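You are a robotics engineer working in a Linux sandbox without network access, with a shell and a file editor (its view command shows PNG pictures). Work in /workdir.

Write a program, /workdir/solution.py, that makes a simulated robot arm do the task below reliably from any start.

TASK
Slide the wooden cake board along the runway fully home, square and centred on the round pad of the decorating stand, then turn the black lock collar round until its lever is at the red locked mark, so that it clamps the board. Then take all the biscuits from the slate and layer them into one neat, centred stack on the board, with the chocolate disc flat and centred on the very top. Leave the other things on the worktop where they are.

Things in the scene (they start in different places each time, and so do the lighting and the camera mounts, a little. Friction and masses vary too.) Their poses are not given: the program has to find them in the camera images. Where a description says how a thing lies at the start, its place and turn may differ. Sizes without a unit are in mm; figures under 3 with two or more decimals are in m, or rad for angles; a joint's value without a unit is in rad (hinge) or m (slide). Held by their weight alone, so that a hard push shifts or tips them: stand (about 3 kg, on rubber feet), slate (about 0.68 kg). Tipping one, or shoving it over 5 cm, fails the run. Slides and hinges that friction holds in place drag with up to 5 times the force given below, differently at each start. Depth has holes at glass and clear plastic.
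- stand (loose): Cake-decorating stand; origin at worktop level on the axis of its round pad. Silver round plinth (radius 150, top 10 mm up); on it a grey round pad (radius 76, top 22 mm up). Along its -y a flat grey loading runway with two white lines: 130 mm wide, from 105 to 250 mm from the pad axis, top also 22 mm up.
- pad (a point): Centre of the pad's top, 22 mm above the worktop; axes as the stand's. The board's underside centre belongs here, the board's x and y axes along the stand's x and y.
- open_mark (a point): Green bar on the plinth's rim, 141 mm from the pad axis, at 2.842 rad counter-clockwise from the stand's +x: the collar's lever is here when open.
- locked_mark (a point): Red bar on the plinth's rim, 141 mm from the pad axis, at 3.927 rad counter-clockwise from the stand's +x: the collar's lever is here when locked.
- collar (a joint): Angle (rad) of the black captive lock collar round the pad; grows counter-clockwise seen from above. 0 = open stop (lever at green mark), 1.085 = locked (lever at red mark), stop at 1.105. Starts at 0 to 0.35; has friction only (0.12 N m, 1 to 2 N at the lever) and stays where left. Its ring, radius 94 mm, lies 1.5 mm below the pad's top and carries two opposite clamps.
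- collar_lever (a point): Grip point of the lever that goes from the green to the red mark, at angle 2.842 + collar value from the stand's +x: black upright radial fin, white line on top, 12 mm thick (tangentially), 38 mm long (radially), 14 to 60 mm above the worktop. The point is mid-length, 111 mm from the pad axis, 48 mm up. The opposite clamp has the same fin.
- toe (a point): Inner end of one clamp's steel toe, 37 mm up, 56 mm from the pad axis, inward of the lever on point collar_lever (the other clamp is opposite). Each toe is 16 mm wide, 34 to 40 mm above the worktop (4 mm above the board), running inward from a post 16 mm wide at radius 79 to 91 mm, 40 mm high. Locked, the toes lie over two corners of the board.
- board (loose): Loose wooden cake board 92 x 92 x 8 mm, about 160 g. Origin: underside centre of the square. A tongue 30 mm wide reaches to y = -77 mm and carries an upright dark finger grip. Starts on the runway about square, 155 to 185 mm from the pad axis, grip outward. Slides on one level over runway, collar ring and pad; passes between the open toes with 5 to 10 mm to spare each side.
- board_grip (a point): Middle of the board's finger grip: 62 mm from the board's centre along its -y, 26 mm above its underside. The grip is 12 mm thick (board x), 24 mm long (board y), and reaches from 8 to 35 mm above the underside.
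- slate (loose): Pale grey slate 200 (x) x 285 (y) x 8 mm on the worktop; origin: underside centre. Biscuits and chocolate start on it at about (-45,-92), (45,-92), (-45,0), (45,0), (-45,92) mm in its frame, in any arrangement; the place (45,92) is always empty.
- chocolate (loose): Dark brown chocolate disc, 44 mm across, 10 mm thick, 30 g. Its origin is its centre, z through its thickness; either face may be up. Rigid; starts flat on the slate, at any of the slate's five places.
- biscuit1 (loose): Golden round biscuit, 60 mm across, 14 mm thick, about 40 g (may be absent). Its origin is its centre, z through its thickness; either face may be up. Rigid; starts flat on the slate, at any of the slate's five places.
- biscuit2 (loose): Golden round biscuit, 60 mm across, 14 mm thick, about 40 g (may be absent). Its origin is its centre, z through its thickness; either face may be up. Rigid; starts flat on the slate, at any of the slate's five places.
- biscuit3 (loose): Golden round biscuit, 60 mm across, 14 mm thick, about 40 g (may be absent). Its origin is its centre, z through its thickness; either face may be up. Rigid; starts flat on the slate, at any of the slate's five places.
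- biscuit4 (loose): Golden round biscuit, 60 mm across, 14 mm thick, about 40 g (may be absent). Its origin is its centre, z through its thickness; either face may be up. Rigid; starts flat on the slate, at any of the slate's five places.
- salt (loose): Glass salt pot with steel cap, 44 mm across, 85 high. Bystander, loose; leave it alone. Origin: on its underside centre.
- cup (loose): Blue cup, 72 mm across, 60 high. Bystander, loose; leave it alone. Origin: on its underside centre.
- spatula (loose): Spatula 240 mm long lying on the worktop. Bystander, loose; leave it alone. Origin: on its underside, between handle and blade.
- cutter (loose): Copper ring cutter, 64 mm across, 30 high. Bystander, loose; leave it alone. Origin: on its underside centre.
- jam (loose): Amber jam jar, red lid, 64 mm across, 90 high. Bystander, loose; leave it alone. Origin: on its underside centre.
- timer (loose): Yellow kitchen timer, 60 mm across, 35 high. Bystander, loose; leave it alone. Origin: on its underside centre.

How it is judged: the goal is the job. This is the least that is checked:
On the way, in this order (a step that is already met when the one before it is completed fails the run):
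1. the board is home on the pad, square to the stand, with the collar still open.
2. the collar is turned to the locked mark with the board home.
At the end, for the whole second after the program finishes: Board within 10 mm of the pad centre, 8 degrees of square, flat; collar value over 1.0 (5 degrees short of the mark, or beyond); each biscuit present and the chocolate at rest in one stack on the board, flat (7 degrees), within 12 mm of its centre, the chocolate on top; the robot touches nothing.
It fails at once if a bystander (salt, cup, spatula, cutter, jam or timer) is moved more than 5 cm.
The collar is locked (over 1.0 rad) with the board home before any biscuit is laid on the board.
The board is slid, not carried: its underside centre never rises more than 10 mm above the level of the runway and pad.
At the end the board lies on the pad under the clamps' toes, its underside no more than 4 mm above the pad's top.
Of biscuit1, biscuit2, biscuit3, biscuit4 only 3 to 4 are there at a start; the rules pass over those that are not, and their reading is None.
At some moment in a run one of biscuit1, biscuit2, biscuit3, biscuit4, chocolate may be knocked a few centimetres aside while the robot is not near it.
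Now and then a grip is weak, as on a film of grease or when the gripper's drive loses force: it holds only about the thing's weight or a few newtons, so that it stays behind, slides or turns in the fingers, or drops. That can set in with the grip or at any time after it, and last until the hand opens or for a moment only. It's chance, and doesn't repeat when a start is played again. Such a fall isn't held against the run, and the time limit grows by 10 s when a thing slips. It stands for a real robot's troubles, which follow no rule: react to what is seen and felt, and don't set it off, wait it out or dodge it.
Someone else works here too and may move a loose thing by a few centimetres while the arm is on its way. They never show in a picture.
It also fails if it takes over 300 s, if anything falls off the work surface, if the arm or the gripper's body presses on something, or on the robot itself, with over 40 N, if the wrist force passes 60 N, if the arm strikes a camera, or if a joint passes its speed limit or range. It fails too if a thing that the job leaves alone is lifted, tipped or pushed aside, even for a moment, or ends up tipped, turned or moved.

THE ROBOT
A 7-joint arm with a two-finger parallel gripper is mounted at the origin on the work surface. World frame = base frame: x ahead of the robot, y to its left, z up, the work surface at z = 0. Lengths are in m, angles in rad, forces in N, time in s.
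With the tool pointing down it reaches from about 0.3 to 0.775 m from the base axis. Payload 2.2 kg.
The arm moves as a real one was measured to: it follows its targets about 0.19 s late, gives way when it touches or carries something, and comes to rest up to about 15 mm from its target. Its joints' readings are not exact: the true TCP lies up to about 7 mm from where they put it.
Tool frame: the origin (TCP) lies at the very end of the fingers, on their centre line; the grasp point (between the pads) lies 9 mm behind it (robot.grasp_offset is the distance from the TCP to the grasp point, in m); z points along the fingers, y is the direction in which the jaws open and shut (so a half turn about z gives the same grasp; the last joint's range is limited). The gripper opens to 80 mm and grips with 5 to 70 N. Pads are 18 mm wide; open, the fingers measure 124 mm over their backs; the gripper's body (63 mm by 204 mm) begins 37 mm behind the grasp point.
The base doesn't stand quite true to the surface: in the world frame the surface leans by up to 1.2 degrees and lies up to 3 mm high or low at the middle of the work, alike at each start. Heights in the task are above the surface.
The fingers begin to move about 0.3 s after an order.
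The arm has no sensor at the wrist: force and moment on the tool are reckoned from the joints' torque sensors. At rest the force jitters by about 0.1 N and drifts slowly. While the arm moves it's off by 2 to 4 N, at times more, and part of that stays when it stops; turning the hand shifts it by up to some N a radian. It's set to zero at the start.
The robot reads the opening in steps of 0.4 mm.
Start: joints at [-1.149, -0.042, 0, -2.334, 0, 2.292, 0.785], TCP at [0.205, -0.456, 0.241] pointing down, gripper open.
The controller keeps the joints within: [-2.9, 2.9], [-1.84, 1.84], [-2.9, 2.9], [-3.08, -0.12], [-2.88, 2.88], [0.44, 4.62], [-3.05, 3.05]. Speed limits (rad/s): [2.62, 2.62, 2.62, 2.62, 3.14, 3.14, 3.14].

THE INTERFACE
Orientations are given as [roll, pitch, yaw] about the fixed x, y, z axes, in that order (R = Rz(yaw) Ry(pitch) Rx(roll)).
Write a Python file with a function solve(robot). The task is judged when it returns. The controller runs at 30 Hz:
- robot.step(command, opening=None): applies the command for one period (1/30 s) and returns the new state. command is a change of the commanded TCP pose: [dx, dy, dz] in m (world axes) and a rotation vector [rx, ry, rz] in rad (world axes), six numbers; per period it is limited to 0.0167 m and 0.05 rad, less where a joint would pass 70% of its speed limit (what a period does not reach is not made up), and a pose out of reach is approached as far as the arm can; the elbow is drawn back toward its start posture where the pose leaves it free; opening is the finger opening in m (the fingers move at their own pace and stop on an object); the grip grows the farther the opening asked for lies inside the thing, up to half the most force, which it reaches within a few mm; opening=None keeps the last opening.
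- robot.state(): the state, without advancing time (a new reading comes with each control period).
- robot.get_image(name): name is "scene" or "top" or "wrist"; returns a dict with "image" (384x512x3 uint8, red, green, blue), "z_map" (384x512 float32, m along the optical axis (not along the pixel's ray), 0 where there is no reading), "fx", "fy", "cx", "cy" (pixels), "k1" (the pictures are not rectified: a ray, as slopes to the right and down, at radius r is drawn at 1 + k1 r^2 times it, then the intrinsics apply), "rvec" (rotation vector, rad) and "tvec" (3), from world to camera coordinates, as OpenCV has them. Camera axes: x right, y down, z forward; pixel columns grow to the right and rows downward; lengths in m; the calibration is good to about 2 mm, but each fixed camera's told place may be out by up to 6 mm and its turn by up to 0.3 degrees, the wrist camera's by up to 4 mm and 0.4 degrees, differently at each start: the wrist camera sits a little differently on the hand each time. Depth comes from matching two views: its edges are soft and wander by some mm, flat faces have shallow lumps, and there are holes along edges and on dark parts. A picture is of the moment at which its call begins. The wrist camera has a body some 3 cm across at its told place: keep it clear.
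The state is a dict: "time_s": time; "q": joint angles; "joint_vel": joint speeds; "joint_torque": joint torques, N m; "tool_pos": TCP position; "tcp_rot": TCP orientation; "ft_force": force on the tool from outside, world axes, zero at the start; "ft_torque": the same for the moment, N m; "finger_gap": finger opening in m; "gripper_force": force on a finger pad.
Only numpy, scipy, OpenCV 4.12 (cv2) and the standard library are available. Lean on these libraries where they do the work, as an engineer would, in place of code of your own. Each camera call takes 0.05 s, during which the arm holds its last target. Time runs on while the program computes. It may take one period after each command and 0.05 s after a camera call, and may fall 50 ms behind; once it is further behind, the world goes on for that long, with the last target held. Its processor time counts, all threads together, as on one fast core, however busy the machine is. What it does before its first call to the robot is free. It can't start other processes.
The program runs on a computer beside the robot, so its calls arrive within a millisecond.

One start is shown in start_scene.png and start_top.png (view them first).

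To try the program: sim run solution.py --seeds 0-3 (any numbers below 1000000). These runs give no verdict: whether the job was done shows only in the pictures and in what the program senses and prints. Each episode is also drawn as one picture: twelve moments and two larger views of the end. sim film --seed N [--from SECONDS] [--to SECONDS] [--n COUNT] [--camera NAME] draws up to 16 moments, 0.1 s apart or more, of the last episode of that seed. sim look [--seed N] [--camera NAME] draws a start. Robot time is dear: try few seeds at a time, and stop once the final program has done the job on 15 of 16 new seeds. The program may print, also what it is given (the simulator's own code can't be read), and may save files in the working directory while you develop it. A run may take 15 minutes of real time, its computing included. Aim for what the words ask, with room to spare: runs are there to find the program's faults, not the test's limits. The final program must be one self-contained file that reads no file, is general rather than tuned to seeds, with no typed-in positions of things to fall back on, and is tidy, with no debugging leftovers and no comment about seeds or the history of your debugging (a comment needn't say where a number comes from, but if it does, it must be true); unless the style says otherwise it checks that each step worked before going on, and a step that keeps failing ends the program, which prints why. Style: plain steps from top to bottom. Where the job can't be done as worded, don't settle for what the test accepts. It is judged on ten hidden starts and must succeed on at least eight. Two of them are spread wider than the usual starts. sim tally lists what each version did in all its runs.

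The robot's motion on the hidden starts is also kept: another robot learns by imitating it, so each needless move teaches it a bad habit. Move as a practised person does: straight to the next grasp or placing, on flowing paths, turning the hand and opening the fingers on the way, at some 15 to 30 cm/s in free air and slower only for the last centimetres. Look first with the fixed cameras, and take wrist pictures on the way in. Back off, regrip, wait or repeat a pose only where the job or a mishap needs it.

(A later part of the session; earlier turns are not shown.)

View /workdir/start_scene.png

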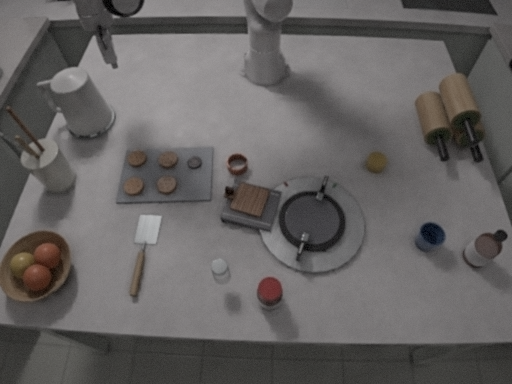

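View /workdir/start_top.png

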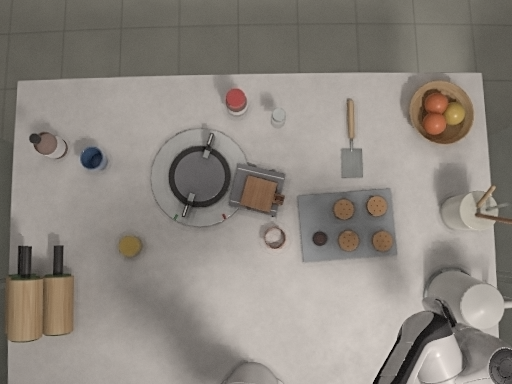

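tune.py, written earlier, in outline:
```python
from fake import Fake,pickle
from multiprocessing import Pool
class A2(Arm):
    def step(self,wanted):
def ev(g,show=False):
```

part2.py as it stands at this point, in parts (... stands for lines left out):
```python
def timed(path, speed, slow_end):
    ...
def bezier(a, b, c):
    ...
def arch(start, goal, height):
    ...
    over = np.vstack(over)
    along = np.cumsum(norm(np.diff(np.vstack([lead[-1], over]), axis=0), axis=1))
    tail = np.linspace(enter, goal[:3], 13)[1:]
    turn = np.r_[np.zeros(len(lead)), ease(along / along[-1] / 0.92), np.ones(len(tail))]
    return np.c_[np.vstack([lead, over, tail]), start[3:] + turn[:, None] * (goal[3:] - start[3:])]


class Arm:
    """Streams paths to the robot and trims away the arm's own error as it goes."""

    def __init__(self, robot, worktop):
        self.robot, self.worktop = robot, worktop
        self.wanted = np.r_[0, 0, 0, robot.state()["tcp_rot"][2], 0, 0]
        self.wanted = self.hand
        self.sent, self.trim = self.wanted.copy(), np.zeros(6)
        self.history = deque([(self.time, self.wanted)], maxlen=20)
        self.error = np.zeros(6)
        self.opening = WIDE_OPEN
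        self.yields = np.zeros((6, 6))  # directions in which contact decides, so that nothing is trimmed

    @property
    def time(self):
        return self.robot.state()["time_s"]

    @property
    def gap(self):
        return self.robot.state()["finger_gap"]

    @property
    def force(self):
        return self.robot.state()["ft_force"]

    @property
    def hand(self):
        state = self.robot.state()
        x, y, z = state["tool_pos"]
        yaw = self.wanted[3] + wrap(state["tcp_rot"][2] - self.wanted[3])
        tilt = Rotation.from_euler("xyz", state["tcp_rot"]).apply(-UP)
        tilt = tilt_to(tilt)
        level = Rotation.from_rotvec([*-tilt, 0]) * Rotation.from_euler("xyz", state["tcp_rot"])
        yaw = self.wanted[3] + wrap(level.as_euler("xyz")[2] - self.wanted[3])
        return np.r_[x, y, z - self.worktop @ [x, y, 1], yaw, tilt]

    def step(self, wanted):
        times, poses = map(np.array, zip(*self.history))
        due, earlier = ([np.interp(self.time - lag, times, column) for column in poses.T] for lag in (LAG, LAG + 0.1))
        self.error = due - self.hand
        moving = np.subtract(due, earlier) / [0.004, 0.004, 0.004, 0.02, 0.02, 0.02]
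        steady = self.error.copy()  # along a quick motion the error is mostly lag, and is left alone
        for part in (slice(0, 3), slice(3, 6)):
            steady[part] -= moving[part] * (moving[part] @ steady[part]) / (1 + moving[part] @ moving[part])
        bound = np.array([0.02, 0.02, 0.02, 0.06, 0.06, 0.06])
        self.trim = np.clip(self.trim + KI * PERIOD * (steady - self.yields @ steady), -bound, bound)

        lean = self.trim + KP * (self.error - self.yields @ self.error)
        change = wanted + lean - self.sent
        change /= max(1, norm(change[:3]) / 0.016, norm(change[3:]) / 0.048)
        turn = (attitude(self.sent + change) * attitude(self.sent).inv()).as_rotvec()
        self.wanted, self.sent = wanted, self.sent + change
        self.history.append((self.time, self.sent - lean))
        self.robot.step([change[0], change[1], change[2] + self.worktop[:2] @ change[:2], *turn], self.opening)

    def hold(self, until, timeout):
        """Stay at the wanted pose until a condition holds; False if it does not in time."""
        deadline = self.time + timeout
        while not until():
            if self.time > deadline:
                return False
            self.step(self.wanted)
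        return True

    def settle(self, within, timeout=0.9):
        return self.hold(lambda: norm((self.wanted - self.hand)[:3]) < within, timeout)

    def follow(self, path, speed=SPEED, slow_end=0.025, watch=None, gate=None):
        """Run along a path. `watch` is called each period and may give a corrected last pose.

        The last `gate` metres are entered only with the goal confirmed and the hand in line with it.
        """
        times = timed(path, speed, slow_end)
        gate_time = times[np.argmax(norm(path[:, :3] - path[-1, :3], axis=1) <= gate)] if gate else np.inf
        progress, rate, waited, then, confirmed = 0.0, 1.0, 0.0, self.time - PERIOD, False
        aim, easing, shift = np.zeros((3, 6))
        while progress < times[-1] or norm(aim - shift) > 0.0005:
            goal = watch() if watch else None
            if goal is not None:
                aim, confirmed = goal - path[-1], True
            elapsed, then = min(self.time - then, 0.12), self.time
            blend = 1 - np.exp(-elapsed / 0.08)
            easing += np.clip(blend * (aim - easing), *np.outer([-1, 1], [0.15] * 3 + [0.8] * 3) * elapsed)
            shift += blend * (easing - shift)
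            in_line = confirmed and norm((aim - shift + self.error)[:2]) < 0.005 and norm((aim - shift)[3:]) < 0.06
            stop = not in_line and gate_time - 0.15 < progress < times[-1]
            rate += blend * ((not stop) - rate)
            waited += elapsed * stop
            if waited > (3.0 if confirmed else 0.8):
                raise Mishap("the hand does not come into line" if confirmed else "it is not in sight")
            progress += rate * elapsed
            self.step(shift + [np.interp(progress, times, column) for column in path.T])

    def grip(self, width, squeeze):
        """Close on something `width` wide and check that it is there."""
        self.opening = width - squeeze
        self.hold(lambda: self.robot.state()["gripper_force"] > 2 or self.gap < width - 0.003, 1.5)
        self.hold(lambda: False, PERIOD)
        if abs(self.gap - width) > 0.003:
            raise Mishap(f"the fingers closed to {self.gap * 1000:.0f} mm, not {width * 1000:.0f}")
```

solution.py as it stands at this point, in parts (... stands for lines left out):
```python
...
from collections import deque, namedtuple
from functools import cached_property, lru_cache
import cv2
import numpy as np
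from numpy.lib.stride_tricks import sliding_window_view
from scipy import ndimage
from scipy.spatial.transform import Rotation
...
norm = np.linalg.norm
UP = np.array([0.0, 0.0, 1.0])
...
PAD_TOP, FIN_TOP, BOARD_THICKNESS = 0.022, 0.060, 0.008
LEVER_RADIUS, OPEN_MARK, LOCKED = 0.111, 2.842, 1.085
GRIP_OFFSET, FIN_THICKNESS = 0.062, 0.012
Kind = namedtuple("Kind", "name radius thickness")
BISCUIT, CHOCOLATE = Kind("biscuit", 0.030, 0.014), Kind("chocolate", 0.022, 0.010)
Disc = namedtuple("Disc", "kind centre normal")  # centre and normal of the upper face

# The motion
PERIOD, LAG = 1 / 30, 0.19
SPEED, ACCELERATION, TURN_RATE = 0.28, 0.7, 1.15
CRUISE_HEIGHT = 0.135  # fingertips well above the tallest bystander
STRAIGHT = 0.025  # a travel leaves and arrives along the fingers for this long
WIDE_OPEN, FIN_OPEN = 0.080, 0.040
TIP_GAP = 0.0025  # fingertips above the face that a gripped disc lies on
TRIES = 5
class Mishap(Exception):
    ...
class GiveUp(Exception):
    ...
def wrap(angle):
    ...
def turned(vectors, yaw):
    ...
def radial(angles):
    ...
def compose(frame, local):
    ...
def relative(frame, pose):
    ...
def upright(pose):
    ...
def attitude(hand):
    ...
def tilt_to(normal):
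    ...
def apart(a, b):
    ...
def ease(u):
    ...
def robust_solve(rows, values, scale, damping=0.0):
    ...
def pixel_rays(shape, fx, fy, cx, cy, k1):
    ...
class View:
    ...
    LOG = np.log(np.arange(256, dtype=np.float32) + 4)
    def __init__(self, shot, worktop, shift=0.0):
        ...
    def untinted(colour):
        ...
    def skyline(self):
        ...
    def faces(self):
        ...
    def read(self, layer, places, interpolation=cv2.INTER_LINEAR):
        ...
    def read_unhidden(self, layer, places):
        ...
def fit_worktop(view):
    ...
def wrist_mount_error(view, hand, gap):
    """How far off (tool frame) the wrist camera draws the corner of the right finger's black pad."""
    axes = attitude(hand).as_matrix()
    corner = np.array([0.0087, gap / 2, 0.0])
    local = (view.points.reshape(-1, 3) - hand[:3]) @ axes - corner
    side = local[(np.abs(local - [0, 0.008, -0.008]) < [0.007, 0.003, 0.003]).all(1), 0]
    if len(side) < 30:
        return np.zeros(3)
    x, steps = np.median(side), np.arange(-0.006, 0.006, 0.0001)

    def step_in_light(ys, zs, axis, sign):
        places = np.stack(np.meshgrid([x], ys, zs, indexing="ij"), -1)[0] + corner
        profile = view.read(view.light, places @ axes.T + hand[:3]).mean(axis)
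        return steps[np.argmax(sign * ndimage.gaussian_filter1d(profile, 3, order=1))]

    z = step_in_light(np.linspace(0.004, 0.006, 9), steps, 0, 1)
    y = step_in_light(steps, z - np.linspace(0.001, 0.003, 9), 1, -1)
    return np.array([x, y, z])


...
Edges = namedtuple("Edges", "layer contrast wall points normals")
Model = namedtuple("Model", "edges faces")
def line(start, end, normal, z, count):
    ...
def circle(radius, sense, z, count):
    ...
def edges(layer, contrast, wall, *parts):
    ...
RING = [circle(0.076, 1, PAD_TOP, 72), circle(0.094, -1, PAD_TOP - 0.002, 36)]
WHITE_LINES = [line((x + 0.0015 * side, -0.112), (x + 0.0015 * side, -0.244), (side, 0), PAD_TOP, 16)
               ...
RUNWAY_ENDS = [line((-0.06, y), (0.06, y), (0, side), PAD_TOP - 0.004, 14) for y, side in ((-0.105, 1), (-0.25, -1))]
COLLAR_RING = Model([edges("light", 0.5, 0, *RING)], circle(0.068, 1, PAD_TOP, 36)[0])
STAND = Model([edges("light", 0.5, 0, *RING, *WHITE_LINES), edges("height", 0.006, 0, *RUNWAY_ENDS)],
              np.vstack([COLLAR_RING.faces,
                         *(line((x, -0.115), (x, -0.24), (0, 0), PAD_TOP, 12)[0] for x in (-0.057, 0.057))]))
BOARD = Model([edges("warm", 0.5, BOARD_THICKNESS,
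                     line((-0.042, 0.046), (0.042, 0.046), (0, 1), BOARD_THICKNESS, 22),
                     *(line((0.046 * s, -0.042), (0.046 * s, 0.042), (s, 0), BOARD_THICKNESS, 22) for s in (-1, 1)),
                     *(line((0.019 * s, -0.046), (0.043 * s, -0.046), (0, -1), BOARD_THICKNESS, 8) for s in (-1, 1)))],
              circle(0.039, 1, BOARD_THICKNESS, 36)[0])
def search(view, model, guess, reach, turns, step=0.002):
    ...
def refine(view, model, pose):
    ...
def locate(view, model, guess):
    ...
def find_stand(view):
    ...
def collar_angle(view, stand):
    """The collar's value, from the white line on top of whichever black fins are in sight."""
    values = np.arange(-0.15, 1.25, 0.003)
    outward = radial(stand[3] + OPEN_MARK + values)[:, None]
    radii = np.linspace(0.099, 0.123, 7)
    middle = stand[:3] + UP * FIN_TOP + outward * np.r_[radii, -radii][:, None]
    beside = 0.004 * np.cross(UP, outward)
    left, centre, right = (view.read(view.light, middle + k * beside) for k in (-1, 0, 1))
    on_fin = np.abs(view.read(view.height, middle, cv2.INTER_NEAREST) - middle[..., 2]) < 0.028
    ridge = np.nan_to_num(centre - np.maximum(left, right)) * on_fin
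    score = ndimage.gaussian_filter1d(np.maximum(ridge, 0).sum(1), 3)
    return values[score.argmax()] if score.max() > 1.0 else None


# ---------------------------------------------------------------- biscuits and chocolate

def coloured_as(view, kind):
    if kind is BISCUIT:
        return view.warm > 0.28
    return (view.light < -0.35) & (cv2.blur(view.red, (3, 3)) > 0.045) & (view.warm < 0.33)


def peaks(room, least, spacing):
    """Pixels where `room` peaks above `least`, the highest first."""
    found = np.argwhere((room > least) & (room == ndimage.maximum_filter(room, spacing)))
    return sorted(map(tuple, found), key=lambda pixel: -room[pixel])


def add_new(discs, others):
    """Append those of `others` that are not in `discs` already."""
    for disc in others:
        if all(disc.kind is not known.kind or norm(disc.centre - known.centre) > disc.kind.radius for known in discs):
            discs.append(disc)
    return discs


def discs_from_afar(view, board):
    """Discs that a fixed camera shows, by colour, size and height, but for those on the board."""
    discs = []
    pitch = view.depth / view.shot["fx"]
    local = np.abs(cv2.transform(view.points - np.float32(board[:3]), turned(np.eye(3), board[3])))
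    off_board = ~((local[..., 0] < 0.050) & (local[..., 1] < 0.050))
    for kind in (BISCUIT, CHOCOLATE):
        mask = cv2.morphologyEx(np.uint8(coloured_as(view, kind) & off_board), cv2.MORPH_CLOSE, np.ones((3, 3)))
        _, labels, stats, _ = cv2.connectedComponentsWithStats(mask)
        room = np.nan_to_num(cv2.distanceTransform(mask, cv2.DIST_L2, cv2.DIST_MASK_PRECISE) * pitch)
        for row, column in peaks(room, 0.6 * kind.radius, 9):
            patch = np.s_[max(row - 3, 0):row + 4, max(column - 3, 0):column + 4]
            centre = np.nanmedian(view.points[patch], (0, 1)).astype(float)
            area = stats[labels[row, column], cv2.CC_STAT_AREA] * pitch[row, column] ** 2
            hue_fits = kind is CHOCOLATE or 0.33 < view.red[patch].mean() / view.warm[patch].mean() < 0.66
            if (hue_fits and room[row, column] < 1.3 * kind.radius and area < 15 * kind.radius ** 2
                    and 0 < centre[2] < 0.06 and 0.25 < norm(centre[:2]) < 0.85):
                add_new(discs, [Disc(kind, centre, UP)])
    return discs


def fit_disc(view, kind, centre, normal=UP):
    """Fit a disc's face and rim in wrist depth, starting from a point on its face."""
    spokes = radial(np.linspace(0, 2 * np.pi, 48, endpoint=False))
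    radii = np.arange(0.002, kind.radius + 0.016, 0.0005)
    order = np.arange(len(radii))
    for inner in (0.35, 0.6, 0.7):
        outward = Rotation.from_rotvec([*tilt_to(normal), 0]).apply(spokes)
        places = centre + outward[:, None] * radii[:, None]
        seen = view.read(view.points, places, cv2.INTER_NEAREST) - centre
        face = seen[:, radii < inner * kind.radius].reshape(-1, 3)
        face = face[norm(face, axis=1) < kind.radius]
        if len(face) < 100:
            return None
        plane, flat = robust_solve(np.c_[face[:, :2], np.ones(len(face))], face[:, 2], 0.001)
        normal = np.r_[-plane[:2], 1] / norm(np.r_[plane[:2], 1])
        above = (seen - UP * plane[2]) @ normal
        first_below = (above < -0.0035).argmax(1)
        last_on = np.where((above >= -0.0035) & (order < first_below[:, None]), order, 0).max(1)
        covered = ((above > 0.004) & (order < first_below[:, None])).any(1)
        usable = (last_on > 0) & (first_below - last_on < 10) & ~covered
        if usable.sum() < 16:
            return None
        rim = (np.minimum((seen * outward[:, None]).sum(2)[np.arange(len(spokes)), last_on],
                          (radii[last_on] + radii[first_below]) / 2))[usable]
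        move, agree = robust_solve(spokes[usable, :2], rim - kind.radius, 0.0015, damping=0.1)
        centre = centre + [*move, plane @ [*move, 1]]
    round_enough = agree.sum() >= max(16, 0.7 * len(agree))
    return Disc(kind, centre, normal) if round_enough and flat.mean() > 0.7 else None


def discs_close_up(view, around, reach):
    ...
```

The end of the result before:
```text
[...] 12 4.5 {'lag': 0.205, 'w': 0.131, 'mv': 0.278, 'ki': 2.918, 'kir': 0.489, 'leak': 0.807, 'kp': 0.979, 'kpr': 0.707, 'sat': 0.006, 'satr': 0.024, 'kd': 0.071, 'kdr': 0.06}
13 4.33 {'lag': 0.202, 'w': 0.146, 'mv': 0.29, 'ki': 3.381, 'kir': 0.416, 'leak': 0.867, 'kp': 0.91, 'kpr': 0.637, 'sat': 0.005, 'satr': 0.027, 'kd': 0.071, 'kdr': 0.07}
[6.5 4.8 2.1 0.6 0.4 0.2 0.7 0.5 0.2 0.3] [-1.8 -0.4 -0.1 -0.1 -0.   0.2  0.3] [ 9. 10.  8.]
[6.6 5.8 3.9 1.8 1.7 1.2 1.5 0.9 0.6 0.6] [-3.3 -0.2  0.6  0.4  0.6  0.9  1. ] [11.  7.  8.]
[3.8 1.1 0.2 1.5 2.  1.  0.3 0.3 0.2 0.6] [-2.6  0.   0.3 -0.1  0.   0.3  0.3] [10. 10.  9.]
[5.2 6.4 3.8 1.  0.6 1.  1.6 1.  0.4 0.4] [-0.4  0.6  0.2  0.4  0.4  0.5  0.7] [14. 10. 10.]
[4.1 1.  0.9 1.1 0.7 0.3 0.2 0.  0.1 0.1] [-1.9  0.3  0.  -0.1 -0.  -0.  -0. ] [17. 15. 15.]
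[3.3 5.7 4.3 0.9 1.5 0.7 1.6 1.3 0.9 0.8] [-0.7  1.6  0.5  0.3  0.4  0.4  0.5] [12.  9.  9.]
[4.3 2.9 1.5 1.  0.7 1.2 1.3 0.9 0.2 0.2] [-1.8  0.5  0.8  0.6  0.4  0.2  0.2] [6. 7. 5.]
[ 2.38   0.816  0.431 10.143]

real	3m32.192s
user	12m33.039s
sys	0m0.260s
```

```bash
cd /workdir; cat > t3.py <<'E'
from tune import *
for mv in (.29,0):print(ev({'lag': 0.2, 'w': 0.14, 'mv': mv, 'ki': 3., 'kir': 0.5, 'leak': 0.8, 'kp': 0.9, 'kpr': 0.6, 'sat': 0.005, 'satr': 0.025, 'kd': 0.07, 'kdr': 0.06},mv==0))
E
OPENBLAS_NUM_THREADS=1 python3 t3.py
cat > t4.py <<'E'
from part1 import *
import pickle,glob
np.set_printoptions(precision=2,suppress=True,linewidth=200)
for f in sorted(glob.glob('data/start_*')):
    d=pickle.load(open(f,'rb'));w=fit_worktop(View(d['top'],np.zeros(3)));v=View(d['top'],w);s=find_stand(v);b=locate(v,BOARD,compose(s,np.array([0,-.17,.022,0])))
    ds=discs_from_afar(v,b)
    for n in('top','scene'):
        v=View(d[n],w);o=[]
        for x in ds:
            if x.kind is CHOCOLATE or x is ds[0]:
                g=(x.centre+radial(np.linspace(0,6.28,24))[:,None]*np.linspace(0.002,.014,5)[:,None])
                o.append([np.percentile(v.read(l,g),[15,85]) for l in(v.light,v.warm,v.red)])
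        print(n,np.array(o).reshape(-1,6).round(2).tolist())
E
python3 t4.py
```

```text
4.19282405417293
[3.4 3.3 1.3 0.5 0.1 0.5 0.6 0.3 0.3 0.3] [-1.5 -0.3 -0.1 -0.1  0.   0.2  0.3] [11. 11.  8.]
[6.7 5.9 3.5 1.8 1.7 1.4 1.6 0.9 0.8 0.8] [-2.8 -0.4  0.3  0.3  0.5  0.7  0.8] [12.  9.  8.]
[2.6 0.9 0.5 0.8 1.5 1.1 0.4 0.2 0.1 0.3] [-3.1 -0.5  0.2 -0.  -0.1  0.1  0.2] [10. 10.  9.]
[3.2 5.4 3.9 0.9 0.6 0.8 1.7 1.2 0.5 0.5] [-0.9  0.4  0.2  0.4  0.3  0.4  0.6] [15. 11. 11.]
[2.7 0.4 0.5 0.8 0.8 0.4 0.1 0.1 0.2 0.1] [-2.9 -0.1  0.1 -0.2 -0.2 -0.2 -0.2] [17. 16. 16.]
[3.1 5.  4.5 1.2 1.6 0.5 1.6 1.3 0.7 0.6] [-1.   1.7  0.7  0.3  0.5  0.5  0.6] [11. 10.  9.]
[4.6 3.4 2.1 1.1 0.5 0.8 0.9 1.  0.5 0.2] [-2.   0.2  0.8  0.5  0.4  0.2  0.1] [6. 7. 5.]
[ 2.261  0.815  0.4   10.64 ]
3.7748615442552955
top [[-0.16, -0.09, 0.48, 0.51, 0.22, 0.23], [-0.99, -0.85, 0.13, 0.21, 0.14, 0.2]]
scene [[-0.12, -0.09, 0.42, 0.46, 0.2, 0.21], [-1.23, -1.02, 0.08, 0.24, 0.11, 0.21]]
top [[-0.3, -0.22, 0.53, 0.58, 0.23, 0.25], [-1.1, -0.96, 0.17, 0.26, 0.15, 0.22], [-0.63, -0.52, 0.1, 0.22, 0.08, 0.16]]
scene [[-0.22, -0.18, 0.44, 0.46, 0.2, 0.21], [-1.15, -0.97, 0.08, 0.23, 0.1, 0.2], [-0.69, -0.35, 0.2, 0.45, 0.14, 0.31]]
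top [[-0.04, 0.04, 0.47, 0.51, 0.21, 0.23], [-0.69, -0.5, 0.11, 0.15, 0.1, 0.13]]
scene [[-0.15, -0.1, 0.42, 0.47, 0.2, 0.22], [-1.09, -0.79, 0.01, 0.21, 0.04, 0.2]]
top [[-0.18, -0.12, 0.46, 0.5, 0.22, 0.23], [-0.87, -0.72, 0.11, 0.17, 0.12, 0.17]]
scene [[-0.12, -0.08, 0.35, 0.38, 0.18, 0.19], [-0.77, -0.68, -0.01, 0.09, 0.03, 0.1]]
top [[-0.04, 0.01, 0.45, 0.49, 0.19, 0.2], [-0.85, -0.7, 0.14, 0.21, 0.12, 0.17]]
scene [[0.03, 0.06, 0.32, 0.34, 0.14, 0.16], [-0.64, -0.53, 0.05, 0.09, 0.05, 0.08]]
top [[-0.24, -0.17, 0.52, 0.56, 0.23, 0.25], [-1.05, -0.9, 0.14, 0.21, 0.14, 0.19]]
scene [[-0.19, -0.14, 0.43, 0.45, 0.21, 0.22], [-1.05, -0.92, 0.08, 0.18, 0.1, 0.17]]
top [[-0.14, -0.09, 0.43, 0.45, 0.2, 0.21], [-0.62, -0.54, 0.08, 0.12, 0.07, 0.11], [-0.61, -0.41, 0.14, 0.27, 0.09, 0.17]]
scene [[-0.14, -0.11, 0.43, 0.46, 0.2, 0.21], [-1.04, -0.77, 0.06, 0.2, 0.08, 0.19], [-0.92, -0.27, 0.01, 0.14, 0.01, 0.11]]
top [[-0.15, -0.1, 0.49, 0.52, 0.22, 0.23], [-0.96, -0.84, 0.13, 0.21, 0.14, 0.21], [-0.52, -0.39, 0.08, 0.19, 0.06, 0.13]]
scene [[-0.16, -0.11, 0.42, 0.44, 0.2, 0.22], [-0.92, -0.83, 0.07, 0.16, 0.09, 0.16], [-0.67, -0.39, 0.27, 0.4, 0.19, 0.28]]
```

```bash
cd /workdir; python3 - <<'E'
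s=open('part1.py').read()
a=s.index('def coloured_as');b=s.index('def peaks')
s=s[:a]+'''def coloured_as(view, kind):
    if kind is BISCUIT:
        return view.warm > 0.25
    return (view.light < -0.3) & (cv2.blur(view.red, (3, 3)) > 0.035) & (view.warm < 0.33)


'''+s[b:]
a=s.index('def discs_from_afar');b=s.index('def fit_disc')
s=s[:a]+'''def discs_from_afar(view, board):
    """Discs that a fixed camera shows, by colour, size and height, but for those on the board."""
    pitch = view.depth / view.shot["fx"]
    x, y, _ = cv2.split(cv2.transform(view.points - np.float32(board[:3]), turned(np.eye(3), board[3])))
    off_board = ~((np.abs(x) < np.where(y < -0.05, 0.02, 0.05)) & (y < 0.05) & (y > -0.085))

    def candidates(kind):
        mask = cv2.morphologyEx(np.uint8(coloured_as(view, kind) & off_board), cv2.MORPH_CLOSE, np.ones((3, 3)))
        _, labels, stats, _ = cv2.connectedComponentsWithStats(mask)
        room = np.nan_to_num(cv2.distanceTransform(mask, cv2.DIST_L2, cv2.DIST_MASK_PRECISE) * pitch)
        for row, column in peaks(room, 0.55 * kind.radius, 9):
            patch = np.s_[max(row - 3, 0):row + 4, max(column - 3, 0):column + 4]
            centre = np.nanmedian(view.points[patch], (0, 1)).astype(float)
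            area = stats[labels[row, column], cv2.CC_STAT_AREA] * pitch[row, column] ** 2
            if (room[row, column] < 1.35 * kind.radius and area < 0.017
                    and 0.003 < centre[2] < 0.06 and 0.25 < norm(centre[:2]) < 0.85):
                yield Disc(kind, centre, UP), view.red[patch].mean() / view.warm[patch].mean()

    def darker_than_around(disc):
        inside, around = view.read(view.light, disc.centre + SPOKES * [[[0.012]], [[0.029]]])
        return np.nan_to_num(np.percentile(around, 35) - np.percentile(inside, 80))

    biscuits = add_new([], [disc for disc, redness in candidates(BISCUIT) if 0.33 < redness < 0.62])
    dark = [disc for disc, _ in candidates(CHOCOLATE) if darker_than_around(disc) > 0.08]
    return biscuits + sorted(dark, key=darker_than_around)[-1:]


'''+s[b:]
s=s.replace('''    spokes = radial(np.linspace(0, 2 * np.pi, 48, endpoint=False))
''','').replace('apply(spokes)','apply(SPOKES)').replace('len(spokes)','len(SPOKES)').replace('spokes[usable','SPOKES[usable')
s=s.replace('def coloured_as','SPOKES = radial(np.linspace(0, 2 * np.pi, 48, endpoint=False))\n\n\ndef coloured_as')
s=s.replace('corner = np.array([0.0087, gap / 2, 0.0])','corner = np.array([0.0087, gap / 2, -0.004])').replace("local - [0, 0.008, -0.008]","local - [0, 0.008, -0.006]")
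s=s.replace('''    beside = 0.004 * np.cross(UP, outward)''','''    beside = np.cross(UP, outward) * max(0.004, 1.6 * norm(view.eye - stand[:3]) / view.shot["fx"])''').replace("score.max() > 1.0","score.max() > 0.8")
s=s.replace("PERIOD, LAG = 1 / 30, 0.19","PERIOD = 1 / 30")
s+='''

# `layers` lie on the board's centre, `top` is the uppermost, `spill` says that something sticks out beside them.
Stack = namedtuple("Stack", "layers top centred spill")


def read_stack(view, board, discs, below):
    """What lies on the board lower than the height `below`; None if that cannot be seen."""
    points, pitch, upward = view.faces
    seen = upward & (points[..., 2] < below)
    radius, level = norm(points[seen, :2] - board[:2], axis=1), points[seen, 2] - board[2] - BOARD_THICKNESS
    area = pitch[seen] ** 2
    spill = area[(radius > 0.037) & (radius < 0.046) & (level > 0.006)].sum() > 0.00012
    central = [disc for disc in discs if apart(disc.centre, board) < 0.035 and disc.centre[2] < below]
    if central:
        top = max(central, key=lambda disc: disc.centre[2])
        beneath = (top.centre[2] - top.kind.thickness - board[2] - BOARD_THICKNESS) / BISCUIT.thickness
        centred = apart(top.centre, board) < 0.005 and top.normal[2] > np.cos(0.09)
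        return Stack(round(beneath) + 1, top, centred, spill)
    core = radius < 0.03
    bare = area[core].sum() > 0.001 and np.percentile(level[core], 95) < 0.005
    return Stack(0, None, True, spill) if bare else None


# ---------------------------------------------------------------- room for the hand

def distance_from_hand(points, hand, opening):
    """How far each point is from the space that fingers, body and camera sweep on their way in."""
    x, y, z = ((points - hand[:3]) @ attitude(hand).as_matrix()).T
    jaw = np.abs(y) - opening / 2
    boxes = ((x, 0.010, jaw - 0.0075, 0.0075, 0.0), (x, 0.011, jaw - 0.011, 0.011, -0.018),
             (x, 0.032, y, 0.102, -0.046), (x - 0.06, 0.03, y - 0.023, 0.02, -0.072))
    return np.min([np.maximum(np.maximum(np.abs(u) - half_u, np.abs(v) - half_v), z - end)
                   for u, half_u, v, half_v, end in boxes], axis=0)


def clearance(points, hand, opening):
    """Room round the hand, up to 12 mm; the nearest two points may be depth noise."""
    return np.sort(np.r_[distance_from_hand(points, hand, opening), [0.012] * 3])[2]


def opening_for(kind):
    return 2 * kind.radius + 0.02


def grasp_pose(disc, obstacles, yaw, enough):
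    """A grasp square to the disc: at `yaw` if that leaves `enough` room, else at the best yaw near it."""
    normal = disc.normal if disc.normal[2] < np.cos(0.07) else UP
    tip = disc.centre - normal * (disc.kind.thickness - TIP_GAP)
    obstacles = obstacles[(norm(obstacles[:, :2] - tip[:2], axis=1) < 0.14) & ((obstacles - tip) @ normal > 0.003)
                          & (norm(obstacles - disc.centre, axis=1) > disc.kind.radius + 0.006)]
    best, best_score = None, -np.inf
    for turn in sorted(np.arange(-9, 10) * np.pi / 18, key=abs):
        if -1.7 < yaw + turn - np.arctan2(tip[1], tip[0]) < 3.2:  # the last joint's range
            pose = np.r_[tip, yaw + turn, tilt_to(normal)]
            room = clearance(obstacles, pose, opening_for(disc.kind))
            if room - 0.002 * abs(turn) > best_score:
                best, best_score = pose, room - 0.002 * abs(turn)
            if room >= enough:
                break
    return best
'''
open('part1.py','w').write(s)

s=open('part2.py').read()
s=s[:s.index('class Arm')]+'''class Arm:
    """Streams paths to the robot, with an outer loop against the arm's friction and softness."""

    LAGS = (0.06, 0.2, 0.34)  # the arm should be at the mean of the poses wanted this long ago
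    GAIN, MOST, INTEGRAL, DAMPING = np.repeat([[0.9, 0.6], [0.005, 0.025], [3.0, 0.5], [0.07, 0.06]], 3, axis=1)
    LEAK = 0.8

    def __init__(self, robot, worktop):
        self.robot, self.worktop = robot, worktop
        self.wanted = np.r_[0, 0, 0, robot.state()["tcp_rot"][2], 0, 0]
        self.wanted = self.sent = self.hand
        self.history = deque([(self.time, self.wanted)], maxlen=20)
        self.error, self.trim = np.zeros((2, 6))
        self.opening = WIDE_OPEN
        self.width = None  # of the thing in the fingers

    @property
    def time(self):
        return self.robot.state()["time_s"]

    @property
    def gap(self):
        return self.robot.state()["finger_gap"]

    @property
    def force(self):
        return self.robot.state()["ft_force"]

    @property
    def hand(self):
        state = self.robot.state()
        x, y, z = state["tool_pos"]
        tool = Rotation.from_euler("xyz", state["tcp_rot"])
        tilt = tilt_to(tool.apply(-UP))
        yaw = (Rotation.from_rotvec([*-tilt, 0]) * tool).as_euler("xyz")[2]
        return np.r_[x, y, z - self.worktop @ [x, y, 1], self.wanted[3] + wrap(yaw - self.wanted[3]), tilt]

    def step(self, wanted):
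        times, poses = map(np.array, zip(*self.history))
        due = [np.interp(self.time - np.array(self.LAGS), times, column).mean() for column in poses.T]
        error = due - self.hand
        self.trim += PERIOD * (self.INTEGRAL * error - self.LEAK * self.trim)
        self.trim = np.clip(self.trim, -4 * self.MOST, 4 * self.MOST)
        lean = self.trim + self.MOST * np.tanh(self.GAIN * error / self.MOST) + self.DAMPING * (error - self.error) / PERIOD
        change = wanted + lean - self.sent
        change /= max(1, norm(change[:3]) / 0.016, norm(change[3:]) / 0.048)
        turn = (attitude(self.sent + change) * attitude(self.sent).inv()).as_rotvec()
        self.wanted, self.sent, self.error = wanted, self.sent + change, error
        self.history.append((self.time, wanted))
        self.robot.step([change[0], change[1], change[2] + self.worktop[:2] @ change[:2], *turn], self.opening)
        if self.width and self.gap < self.width - 0.004:
            self.width = None
            raise Mishap("it slipped out of the fingers")

    def hold(self, until, timeout):
        """Stay at the wanted pose until a condition holds; False if it does not in time."""
        deadline = self.time + timeout
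        while not until():
            if self.time > deadline:
                return False
            self.step(self.wanted)
        return True

    def settle(self, within):
        self.hold(lambda: norm((self.wanted - self.hand)[:3]) < within, 0.6)
        if norm((self.wanted - self.hand)[:3]) > 0.007:
            raise Mishap("the hand is stopped short")

    def follow(self, path, speed=SPEED, slow_end=0.025, watch=None, gated=False):
        """Run along a path. `watch` is called each period and may give a corrected last pose.

        The last straight of a gated path is entered only with the goal confirmed and the hand in line.
        """
        times = timed(path, speed, slow_end)
        gate = times[np.flatnonzero(norm(path[:, :3] - path[-1, :3], axis=1) > STRAIGHT)[-1]] if gated else np.inf
        progress, rate, waited, then, confirmed = 0.0, 1.0, 0.0, self.time - PERIOD, False
        aim, easing, shift = np.zeros((3, 6))
        while progress < times[-1] or norm((aim - shift) * [1, 1, 1, 0.05, 0.05, 0.05]) > 0.0005:
            goal = watch() if watch else None
            if goal is not None:
                aim, confirmed = goal - path[-1], True
            elapsed, then = min(self.time - then, 0.12), self.time
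            blend = 1 - np.exp(-elapsed / 0.08)
            easing += np.clip(blend * (aim - easing), *np.outer([-1, 1], [0.15] * 3 + [0.9] * 3) * elapsed)
            shift += blend * (easing - shift)
            in_line = confirmed and norm((aim - shift)[:2]) < 0.006 and norm((aim - shift)[3:]) < 0.08
            wait = not in_line and gate - 0.12 < progress < times[-1]
            rate += blend * ((not wait) - rate)
            waited += elapsed * wait
            if waited > (3.0 if confirmed else 0.8):
                raise Mishap("it does not keep still" if confirmed else "it is not in sight")
            progress += rate * elapsed
            wanted = shift + [np.interp(progress, times, column) for column in path.T]
            if self.force[2] > 12 and wanted[2] < self.wanted[2] and self.error[2] < -0.004:
                raise Mishap("something is in the way")
            self.step(wanted)

    def travel(self, goal, opening=None, watch=None, height=CRUISE_HEIGHT):
        """Arch over to `goal`, setting the fingers once they are clear of what they leave."""
        start = self.hand

        def underway():
            if opening and (opening > self.opening + 0.03 or norm((self.hand - start)[:3]) > 0.018):
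                self.opening = opening
            return watch() if watch else None

        self.follow(arch(self.wanted, goal, height), watch=underway, gated=bool(watch))

    def shift_to(self, goal, speed=SPEED, slow_end=0.1):
        self.follow(np.linspace(self.wanted, goal, 20), speed, slow_end)

    def grip(self, width):
        """Close on something `width` wide and check that it is there."""
        self.settle(0.004)
        self.opening = width - 0.008
        self.hold(lambda: self.robot.state()["gripper_force"] > 8 or self.gap < width - 0.004, 1.5)
        if abs(self.gap - width) > 0.004:
            raise Mishap(f"the fingers closed to {self.gap * 1000:.0f} mm, not {width * 1000:.0f} mm")
        self.width = width

    def release(self):
        self.width, gap = None, self.gap
        self.opening = min(gap + 0.016, WIDE_OPEN)
        self.hold(lambda: self.gap > min(gap + 0.004, WIDE_OPEN - 0.002), 1.5)
'''
open('part2.py','w').write(s)
E
cat > part3.py <<'E'


# ---------------------------------------------------------------- what is known of the scene

class Cell:
    """The arm, the cameras and the latest estimate of everything that the job handles."""

    def __init__(self, robot):
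        self.robot = robot
        shots = {name: robot.get_image(name) for name in ("top", "scene")}
        self.worktops = {name: fit_worktop(View(shot, np.zeros(3))) for name, shot in shots.items()}
        views = [View(shot, self.worktops[name]) for name, shot in shots.items()]
        self.arm = Arm(robot, self.worktops["top"])
        self.mount, self.last_look = np.zeros(3), -np.inf
        self.mount = wrist_mount_error(*self.wrist(), self.arm.gap)
        self.find_stand_and_board(views)

        points = np.vstack([view.points[::2, ::2].reshape(-1, 3) for view in views])
        self.clutter = points[(points[:, 2] > 0.1) & (points[:, 2] < self.arm.hand[2] - 0.015)]
        self.low_things = self.things_in(views[0])
        self.loose = discs_from_afar(views[0], self.board)
        self.biscuits = max(3, self.loose_count(BISCUIT))
        self.stacked, self.topped = 0, False
        self.free_places = []  # grasp poses on the slate that a disc has left

    def fixed(self, name):
        return View(self.robot.get_image(name), self.worktops[name])

    def wrist(self):
        """A wrist picture and the hand's pose when it was taken."""
        hand, self.last_look = self.arm.hand, self.arm.time
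        return View(self.robot.get_image("wrist"), self.arm.worktop, -attitude(hand).apply(self.mount)), hand

    def look_due(self, place, above):
        """True a few times a second while the hand is near `place` and at least `above` over it."""
        hand = self.arm.hand
        return self.arm.time - self.last_look > 0.3 and apart(hand, place) < 0.12 and hand[2] > place[2] + above

    @staticmethod
    def things_in(view):
        points = view.points[::2, ::2].reshape(-1, 3)
        return points[(points[:, 2] > 0.026) & (points[:, 2] < 0.1)]

    def find_stand_and_board(self, views):
        for view in views:
            stand = find_stand(view)
            if stand is None:
                continue
            for distance in (0.17, 0.085, 0.0):
                board = locate(view, BOARD, compose(stand, np.array([0, -distance, PAD_TOP, 0])))
                if board is not None:
                    self.stand, self.board, self.collar = stand, board, collar_angle(view, stand) or 0.0
                    return
        raise GiveUp("the fixed cameras do not show the stand and its board")

    def track(self, view):
        """Update stand and board from a wrist picture; say which of them it shows."""
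        stand = locate(view, STAND, self.stand)
        if stand is not None:
            if apart(self.board, self.stand) < 0.03:
                self.board = compose(stand, relative(self.stand, self.board))
            self.stand = stand
        board = locate(view, BOARD, self.board)
        if board is not None:
            self.board = board
        return stand is not None, board is not None

    def board_home(self, slack=1.0):
        offset = relative(self.stand, self.board)
        return norm(offset[:2]) < 0.002 * slack and abs(offset[3]) < 0.025 * slack

    def loose_count(self, kind):
        return sum(disc.kind is kind for disc in self.loose)

    def all_accounted_for(self):
        return self.stacked + self.loose_count(BISCUIT) >= self.biscuits and (self.topped or self.loose_count(CHOCOLATE))

    def note_loose(self, seen):
        """Take `seen` for the loose discs; remembered ones fill in for any that are hidden."""
        remembered, self.loose = self.loose, []
        for disc in seen:
            if disc.kind is BISCUIT or not (self.topped or self.loose_count(CHOCOLATE)):
                add_new(self.loose, [disc])
        for disc in remembered:
            if self.loose_count(disc.kind) < (self.biscuits - self.stacked if disc.kind is BISCUIT else not self.topped):
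                add_new(self.loose, [disc])

    def stand_clear(self):
        """Draw the hand up and back towards the base, out of the fixed cameras' way."""
        start = self.arm.wanted
        goal = np.r_[0.3 * start[:2] / norm(start[:2]), 0.3, np.arctan2(start[1], start[0]) + 0.8, 0, 0]
        self.arm.follow(np.vstack([start, bezier(start, np.r_[start[:2], goal[2], start[3:]], goal)]), slow_end=0.2)


# ---------------------------------------------------------------- the board and the collar

def slide_board_home(cell):
    arm = cell.arm

    def grip_pose(height):
        return upright(compose(cell.board, np.array([0, -GRIP_OFFSET, height, np.pi / 2])))

    # Grip deep, or near the grip's top if the gripper's body has to pass over a tall bystander.
    tall = cell.low_things[cell.low_things[:, 2] > 0.07]
    height = 0.018 if distance_from_hand(tall, grip_pose(0), FIN_OPEN).min(initial=1) > 0.02 else 0.027

    def watch_grip():
        if cell.look_due(grip_pose(height), 0.025) and cell.track(cell.wrist()[0])[1]:
            return grip_pose(height)

    arm.travel(grip_pose(height), FIN_OPEN, watch_grip)
    arm.grip(FIN_THICKNESS)

    # The closing jaws have squared the board up with the hand.
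    hand = arm.hand
    held = np.array([0, relative(cell.board, hand)[1], arm.wanted[2] - cell.board[2], np.pi / 2])
    start, level, force = relative(cell.stand, compose(hand, relative(held, np.zeros(4)))), arm.wanted[2], arm.force

    def home_pose():
        pose = upright(compose(cell.stand, held))
        pose[2] = level
        return pose

    def look_at_held_board():
        view, hand = cell.wrist()
        cell.board = compose(hand, relative(held, np.zeros(4)))
        stand_seen, board_seen = cell.track(view)
        if board_seen:
            held[:] = relative(cell.board, hand)
        if abs(held[3] - np.pi / 2) > 0.15:
            raise Mishap("the board turned in the fingers")
        return stand_seen and board_seen

    def watch_slide():
        if norm(arm.force - force) > 14:
            raise Mishap("the board is caught")
        if arm.time - cell.last_look > 0.45 and apart(arm.hand, home_pose()) > 0.008:
            look_at_held_board()
            return home_pose()

    # Come onto the centre line and square before the board's front edge reaches the toes.
    along = np.linspace(0, 1, 50)
    left = 1 - ease(along / (1 + 0.08 / start[1] if start[1] < -0.11 else 1))
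    boards = np.c_[start[0] * left, start[1] * (1 - along), 0 * along, start[3] * left]
    path = np.array([upright(compose(compose(cell.stand, board), held)) for board in boards])
    path[:, 2] = level
    path += (arm.wanted - path[0]) * left[:, None]
    arm.follow(path, speed=0.11, slow_end=0.015, watch=watch_slide)

    for _ in range(3):
        arm.settle(0.0012)
        if look_at_held_board() and cell.board_home():
            return arm.release()
        arm.shift_to(home_pose(), speed=0.05)
    raise Mishap("the board does not come home")


def lock_collar(cell):
    arm = cell.arm

    def lever_pose(value):
        angle = OPEN_MARK + value
        return upright(compose(cell.stand, np.r_[LEVER_RADIUS * radial(angle) + UP * 0.043, angle - np.pi]))

    def look_at_collar():
        view = cell.wrist()[0]
        stand_seen, board_seen = cell.track(view)
        if stand_seen and board_seen and not cell.board_home(slack=2.5):
            raise Mishap("the board is no longer home")
        value = collar_angle(view, cell.stand) if stand_seen else None
        if value is not None:
            cell.collar = value
        return value is not None

    def watch_lever():
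        if cell.look_due(lever_pose(cell.collar), 0.03) and look_at_collar():
            return lever_pose(cell.collar)

    def watch_turn():
        if norm(arm.force - force) > 24:
            raise Mishap("the collar is jammed")

    arm.travel(lever_pose(cell.collar), FIN_OPEN, watch_lever, height=0.115)
    arm.grip(FIN_THICKNESS)
    force, start, end = arm.force, cell.collar, LOCKED
    for _ in range(4):
        path = np.array([lever_pose(value) for value in np.linspace(start, end, 40)])
        path += (arm.wanted - path[0]) * np.linspace(1, 0, 40)[:, None]
        arm.follow(path, speed=0.08, slow_end=0.02, watch=watch_turn)
        arm.hold(lambda: apart(arm.hand, arm.wanted) < 0.0012, 0.5)
        if not look_at_collar():
            raise Mishap("the lever is not in sight")
        if cell.collar > LOCKED - 0.022:
            return arm.release()
        start, end = end, end + min(LOCKED - cell.collar, 0.1)  # the arm gives way to the collar's drag
    raise Mishap("the lever does not reach the red mark")


def clamp_board(cell):
    """Bring the board home and lock the collar, as far as that is not so already."""
    for _ in range(TRIES):
        try:
            if not cell.board_home(slack=2.5):
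                slide_board_home(cell)
            if cell.collar < LOCKED - 0.05:
                lock_collar(cell)
            return
        except Mishap as mishap:
            print(f"{cell.arm.time:.1f} s: clamping the board: {mishap}")
            reason = mishap
        cell.arm.release()
        cell.arm.shift_to(upright(np.r_[cell.arm.wanted[:2], CRUISE_HEIGHT, cell.arm.wanted[3]]))
        view = cell.wrist()[0]
        if all(cell.track(view)):
            cell.collar = collar_angle(view, cell.stand) or min(cell.collar, LOCKED - 0.1)
        else:
            cell.stand_clear()
            cell.find_stand_and_board(map(cell.fixed, ("top", "scene")))
    raise GiveUp(f"the board could not be clamped: {reason}")


# ---------------------------------------------------------------- the stack

def next_disc(cell):
    """What lies amiss on the board comes first, from the top down; then biscuits; the chocolate last."""
    amiss = [disc for disc in cell.loose if apart(disc.centre, cell.board) < 0.085]
    if amiss:
        return max(amiss, key=lambda disc: disc.centre[2])
    if not cell.all_accounted_for():
        raise Mishap("a disc is missing")
    return min(cell.loose, key=lambda disc: (disc.kind is CHOCOLATE, apart(disc.centre, cell.board)))


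def cruise_height(cell):
    return max(CRUISE_HEIGHT, cell.board[2] + BOARD_THICKNESS + cell.stacked * BISCUIT.thickness + 0.065)


def pick(cell, disc):
    arm = cell.arm
    cell.loose = [other for other in cell.loose if other is not disc]
    rims = [other.centre + SPOKES * other.kind.radius for other in cell.loose]
    goal = grasp_pose(disc, np.vstack([cell.clutter, cell.low_things, *rims]), cell.stand[3] + 1.0, enough=0.012)
    on_stack = apart(disc.centre, cell.board) < 0.035

    def watch():
        nonlocal disc, goal
        if not cell.look_due(disc.centre, 0.018):
            return None
        view, hand = cell.wrist()
        for seen in discs_close_up(view, disc.centre, 0.06):
            if seen.kind is disc.kind and (on_stack or not cell.stacked or apart(seen.centre, cell.board) > 0.01):
                points = view.faces[0].reshape(-1, 3)
                points = points[distance_from_hand(points, hand, arm.gap) > 0.008]
                disc, goal = seen, grasp_pose(seen, np.vstack([cell.clutter, points]), goal[3], enough=0.003)
                return goal

    arm.travel(goal, opening_for(disc.kind), watch, cruise_height(cell))
    arm.grip(2 * disc.kind.radius)
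    if len(cell.free_places) <= cell.stacked and apart(goal, cell.stand) > 0.2:
        cell.free_places.append(goal)


def lay(cell, kind):
    """Set the held disc on the board's centre, on top of what is stacked there."""
    arm = cell.arm
    turn = np.clip(wrap(arm.wanted[3] - cell.stand[3]), 0.7, 1.75)  # keeps the fingers off toes and grip
    held, droop, checked = np.array([0, 0, kind.thickness - TIP_GAP]), 0.0, False

    def place_pose():
        yaw, level = cell.stand[3] + turn, BOARD_THICKNESS + cell.stacked * BISCUIT.thickness
        return np.r_[cell.board[:3] + UP * (level + kind.thickness + droop) - turned(held, yaw), yaw, 0, 0]

    def watch():
        nonlocal held, droop, checked
        if not cell.look_due(place_pose(), 0.022):
            return None
        view, hand = cell.wrist()
        stand_seen, board_seen = cell.track(view)
        if stand_seen and board_seen and not cell.board_home(slack=2.5):
            raise Mishap("the board is no longer home")
        to_tool = attitude(hand).inv()
        in_hand = fit_disc(view, kind, hand[:3] + attitude(hand).apply((held + [0.005, 0, 0]) * FLIP))
        if in_hand:
            held = to_tool.apply(in_hand.centre - hand[:3]) * FLIP
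            droop = kind.radius * max(norm(to_tool.apply(in_hand.normal)[:2]) - 0.04, 0)
        stack = board_seen and read_stack(view, cell.board, discs_close_up(view, cell.board, 0.035), hand[2] - 0.005)
        if stack:
            if not stack.centred or stack.spill or (stack.top and stack.top.kind is CHOCOLATE):
                raise Mishap("the stack has been upset")
            cell.stacked, checked = stack.layers, True
        if kind is CHOCOLATE and (cell.stacked < cell.biscuits or cell.loose_count(BISCUIT)):
            raise Mishap("a biscuit is still to come")
        return place_pose() if checked else None

    arm.travel(place_pose(), watch=watch, height=cruise_height(cell))
    arm.settle(0.002)
    arm.release()
    view, hand = cell.wrist()
    stack = read_stack(view, cell.board, discs_close_up(view, cell.board, 0.035), np.inf)
    if not (stack and stack.centred and stack.layers == cell.stacked + 1):
        raise Mishap(f"the {kind.name} does not lie as it should")
    cell.stacked, cell.topped = cell.stacked + (kind is BISCUIT), kind is CHOCOLATE


def put_aside(cell):
    """Set the held disc down on a free place of the slate."""
    kind = BISCUIT if cell.arm.width > 2 * CHOCOLATE.radius else CHOCOLATE
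    place = max(cell.free_places, key=lambda pose: min((apart(pose, disc.centre) for disc in cell.loose), default=0))
    cell.arm.travel(place, height=cruise_height(cell))
    cell.arm.settle(0.003)
    cell.arm.release()
    cell.loose.append(Disc(kind, place[:3] + UP * (kind.thickness - TIP_GAP), UP))


def inspect_stack(cell):
    """Rise over the board and count what is well stacked; give the discs nearby that are not."""
    arm = cell.arm
    goal = np.r_[cell.board[:2], cruise_height(cell) + 0.02, cell.stand[3] + 1.0, 0, 0]
    if apart(arm.wanted, goal) < 0.03:
        arm.shift_to(upright(np.r_[arm.wanted[:2], goal[2], arm.wanted[3]]))
    else:
        arm.travel(goal, WIDE_OPEN)
    arm.settle(0.02)
    view, hand = cell.wrist()
    cell.track(view)
    discs = discs_close_up(view, cell.board, 0.2)
    stack = read_stack(view, cell.board, discs, hand[2] - 0.005)
    if stack is None:
        raise Mishap("what lies on the board cannot be made out")
    strays = [disc for disc in discs if disc is not stack.top]
    cell.stacked, cell.topped = stack.layers, False
    if stack.top:
        hidden_fault = stack.spill and all(apart(disc.centre, cell.board) > 0.085 for disc in strays)
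        too_early = stack.top.kind is CHOCOLATE and stack.layers <= cell.biscuits
        if not stack.centred or hidden_fault or too_early:
            cell.stacked -= 1
            strays.append(stack.top)
        elif stack.top.kind is CHOCOLATE:
            cell.stacked, cell.topped = stack.layers - 1, True
    cell.loose = [disc for disc in cell.loose if apart(disc.centre, cell.board) > 0.1]
    return strays


def take_stock(cell, at_stand):
    """After a mishap, find every disc again: from here if possible, else from further back."""
    arm = cell.arm
    if arm.width:
        put_aside(cell)
    arm.opening = max(arm.opening, min(arm.gap + 0.02, WIDE_OPEN))

    def from_here():
        if arm.wanted[2] < 0.09:
            arm.shift_to(np.r_[arm.wanted[:2], 0.09, arm.wanted[3:]])
        arm.hold(lambda: norm((arm.wanted - arm.hand)[:3]) < 0.01, 0.4)
        view, hand = cell.wrist()
        return [disc for disc in discs_close_up(view, hand, 0.2) if apart(disc.centre, cell.board) > 0.085]

    def from_clear():
        cell.stand_clear()
        return []

    for look in (from_here, lambda: inspect_stack(cell), from_clear)[at_stand:]:
        seen = look()
        for name in ("top", "scene"):
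            seen += discs_from_afar(cell.fixed(name), cell.board)
            cell.note_loose(seen)
            if cell.all_accounted_for() or any(apart(disc.centre, cell.board) < 0.085 for disc in cell.loose):
                return


def build_stack(cell):
    mishaps, lost = 0, False
    while mishaps < 2 * TRIES:
        at_stand = False
        try:
            if lost:
                take_stock(cell, lost == "at the stand")
                clamp_board(cell)
            else:
                view = cell.fixed("top")
                cell.note_loose(discs_from_afar(view, cell.board))
            lost = False
            if cell.topped and not cell.loose:
                cell.note_loose(inspect_stack(cell))
                if cell.topped and not cell.loose:
                    return
            disc = next_disc(cell)
            pick(cell, disc)
            lay(cell, disc.kind)
        except Mishap as mishap:
            print(f"{cell.arm.time:.1f} s: stacking: {mishap}")
            mishaps, reason = mishaps + 1, mishap
            lost = "at the stand" if apart(cell.arm.hand, cell.board) < 0.13 else "away"
    raise GiveUp(f"the stack could not be built: {reason}")


def solve(robot):
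    try:
        cell = Cell(robot)
        clamp_board(cell)
        build_stack(cell)
        print(f"Done: board clamped, {cell.stacked} biscuits stacked, chocolate on top.")
    except GiveUp as reason:
        print(f"Stopped: {reason}.")
E
sed -i 's/^UP = .*/&\nFLIP = np.array([1, -1, -1])  # between the tool frame and an upright frame of the same yaw/' part1.py
cat part1.py part2.py part3.py > solution.py
OPENBLAS_NUM_THREADS=1 python3 t1.py | head -32
```

```text
[ 0.5781  0.2525 -0.0008 -0.0395] [-0.01   -0.1715  0.021  -0.0652] 0.26400000000000035 0.182
    [('b', 466, -129, 23), ('b', 463, -261, 24), ('b', 393, -182, 21), ('c', 377, -297, 15)] 0.018
    [('b', 472, -257, 22), ('b', 473, -124, 21), ('b', 401, -175, 22), ('c', 376, -291, 15)] 0.034
   mount [ 0.7842 -0.8    -1.2   ]
[ 0.5097  0.2807 -0.0007 -0.211 ] [ 0.0006 -0.176   0.0213 -0.0971] None 0.064
    [('b', 439, -271, 22), ('b', 441, -180, 21), ('b', 517, -226, 21), ('b', 533, -138, 23), ('c', 464, -96, 19)] 0.017
    [('b', 511, -220, 6), ('b', 531, -133, 7), ('b', 435, -175, 6)] 0.016
   mount [-2.401  0.     0.3  ]
[ 0.5375  0.3401 -0.0003  0.1304] [-0.0024 -0.1714  0.0219 -0.0228] 0.1890000000000003 0.064
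    [('b', 364, -261, 22), ('b', 480, -164, 21), ('b', 387, -173, 20), ('c', 469, -261, 18)] 0.015
    [('b', 490, -170, 19), ('b', 375, -273, 20), ('b', 398, -184, 16), ('c', 475, -268, 15)] 0.016
   mount [-0.8211 -3.7    -0.3   ]
[ 0.6396  0.1942  0.0011 -0.2741] [ 0.0004 -0.1629  0.0194 -0.0131] 0.02400000000000016 0.065
    [('b', 606, -293, 20), ('b', 514, -479, 22), ('b', 568, -373, 22), ('c', 525, -303, 17)] 0.015
    [('b', 564, -375, 22), ('b', 602, -294, 23), ('b', 512, -482, 22), ('c', 518, -303, 21)] 0.017
   mount [-1.8671  1.     -0.4   ]
[ 0.6385  0.1688 -0.0014 -0.2006] [-0.0097 -0.1607  0.0222 -0.0329] 0.1770000000000003 0.067
    [('b', 513, -410, 24), ('b', 434, -311, 21), ('b', 451, -217, 22), ('b', 531, -291, 21), ('c', 422, -405, 22)] 0.015
    [('b', 541, -289, 33), ('b', 521, -406, 33), ('b', 444, -307, 36), ('b', 457, -219, 30), ('c', 426, -405, 26)] 0.016
   mount [ 0.9925 -0.5     3.8   ]
[ 0.6128  0.1494  0.0007 -0.1472] [-0.0019 -0.172   0.0215  0.053 ] 0.3270000000000004 0.065
    [('b', 502, -260, 20), ('b', 590, -264, 19), ('b', 579, -361, 21), ('b', 552, -174, 18), ('c', 488, -364, 18)] 0.016
    [('b', 596, -264, 21), ('b', 557, -176, 23), ('b', 512, -263, 23), ('b', 591, -367, 23), ('c', 493, -369, 16)] 0.017
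   mount [ 3.0094 -0.2     2.1   ]
[ 0.5777  0.1667  0.     -0.1248] [ 0.0132 -0.1652  0.0209 -0.0607] 0.23400000000000035 0.064
    [('b', 392, -270, 20), ('b', 455, -348, 20), ('b', 453, -207, 18), ('c', 360, -356, 19)] 0.016
    [('b', 401, -265, 20), ('b', 469, -342, 24), ('b', 467, -203, 23), ('c', 364, -353, 14)] 0.017
   mount [ 0.5148  0.7    -2.4   ]
[ 0.4859  0.2582 -0.0006  0.0655] [ 0.0083 -0.1593  0.0215 -0.0467] 0.10500000000000023 0.065
    [('b', 511, -233, 19), ('b', 487, -135, 23), ('b', 625, -247, 24), ('b', 581, -158, 21), ('c', 561, -297, 16)] 0.015
    [('b', 626, -245, 18), ('b', 580, -154, 18), ('b', 509, -227, 19), ('b', 490, -131, 20), ('c', 559, -291, 18)] 0.016
   mount [ 0.4708 -1.6    -0.4   ]
```

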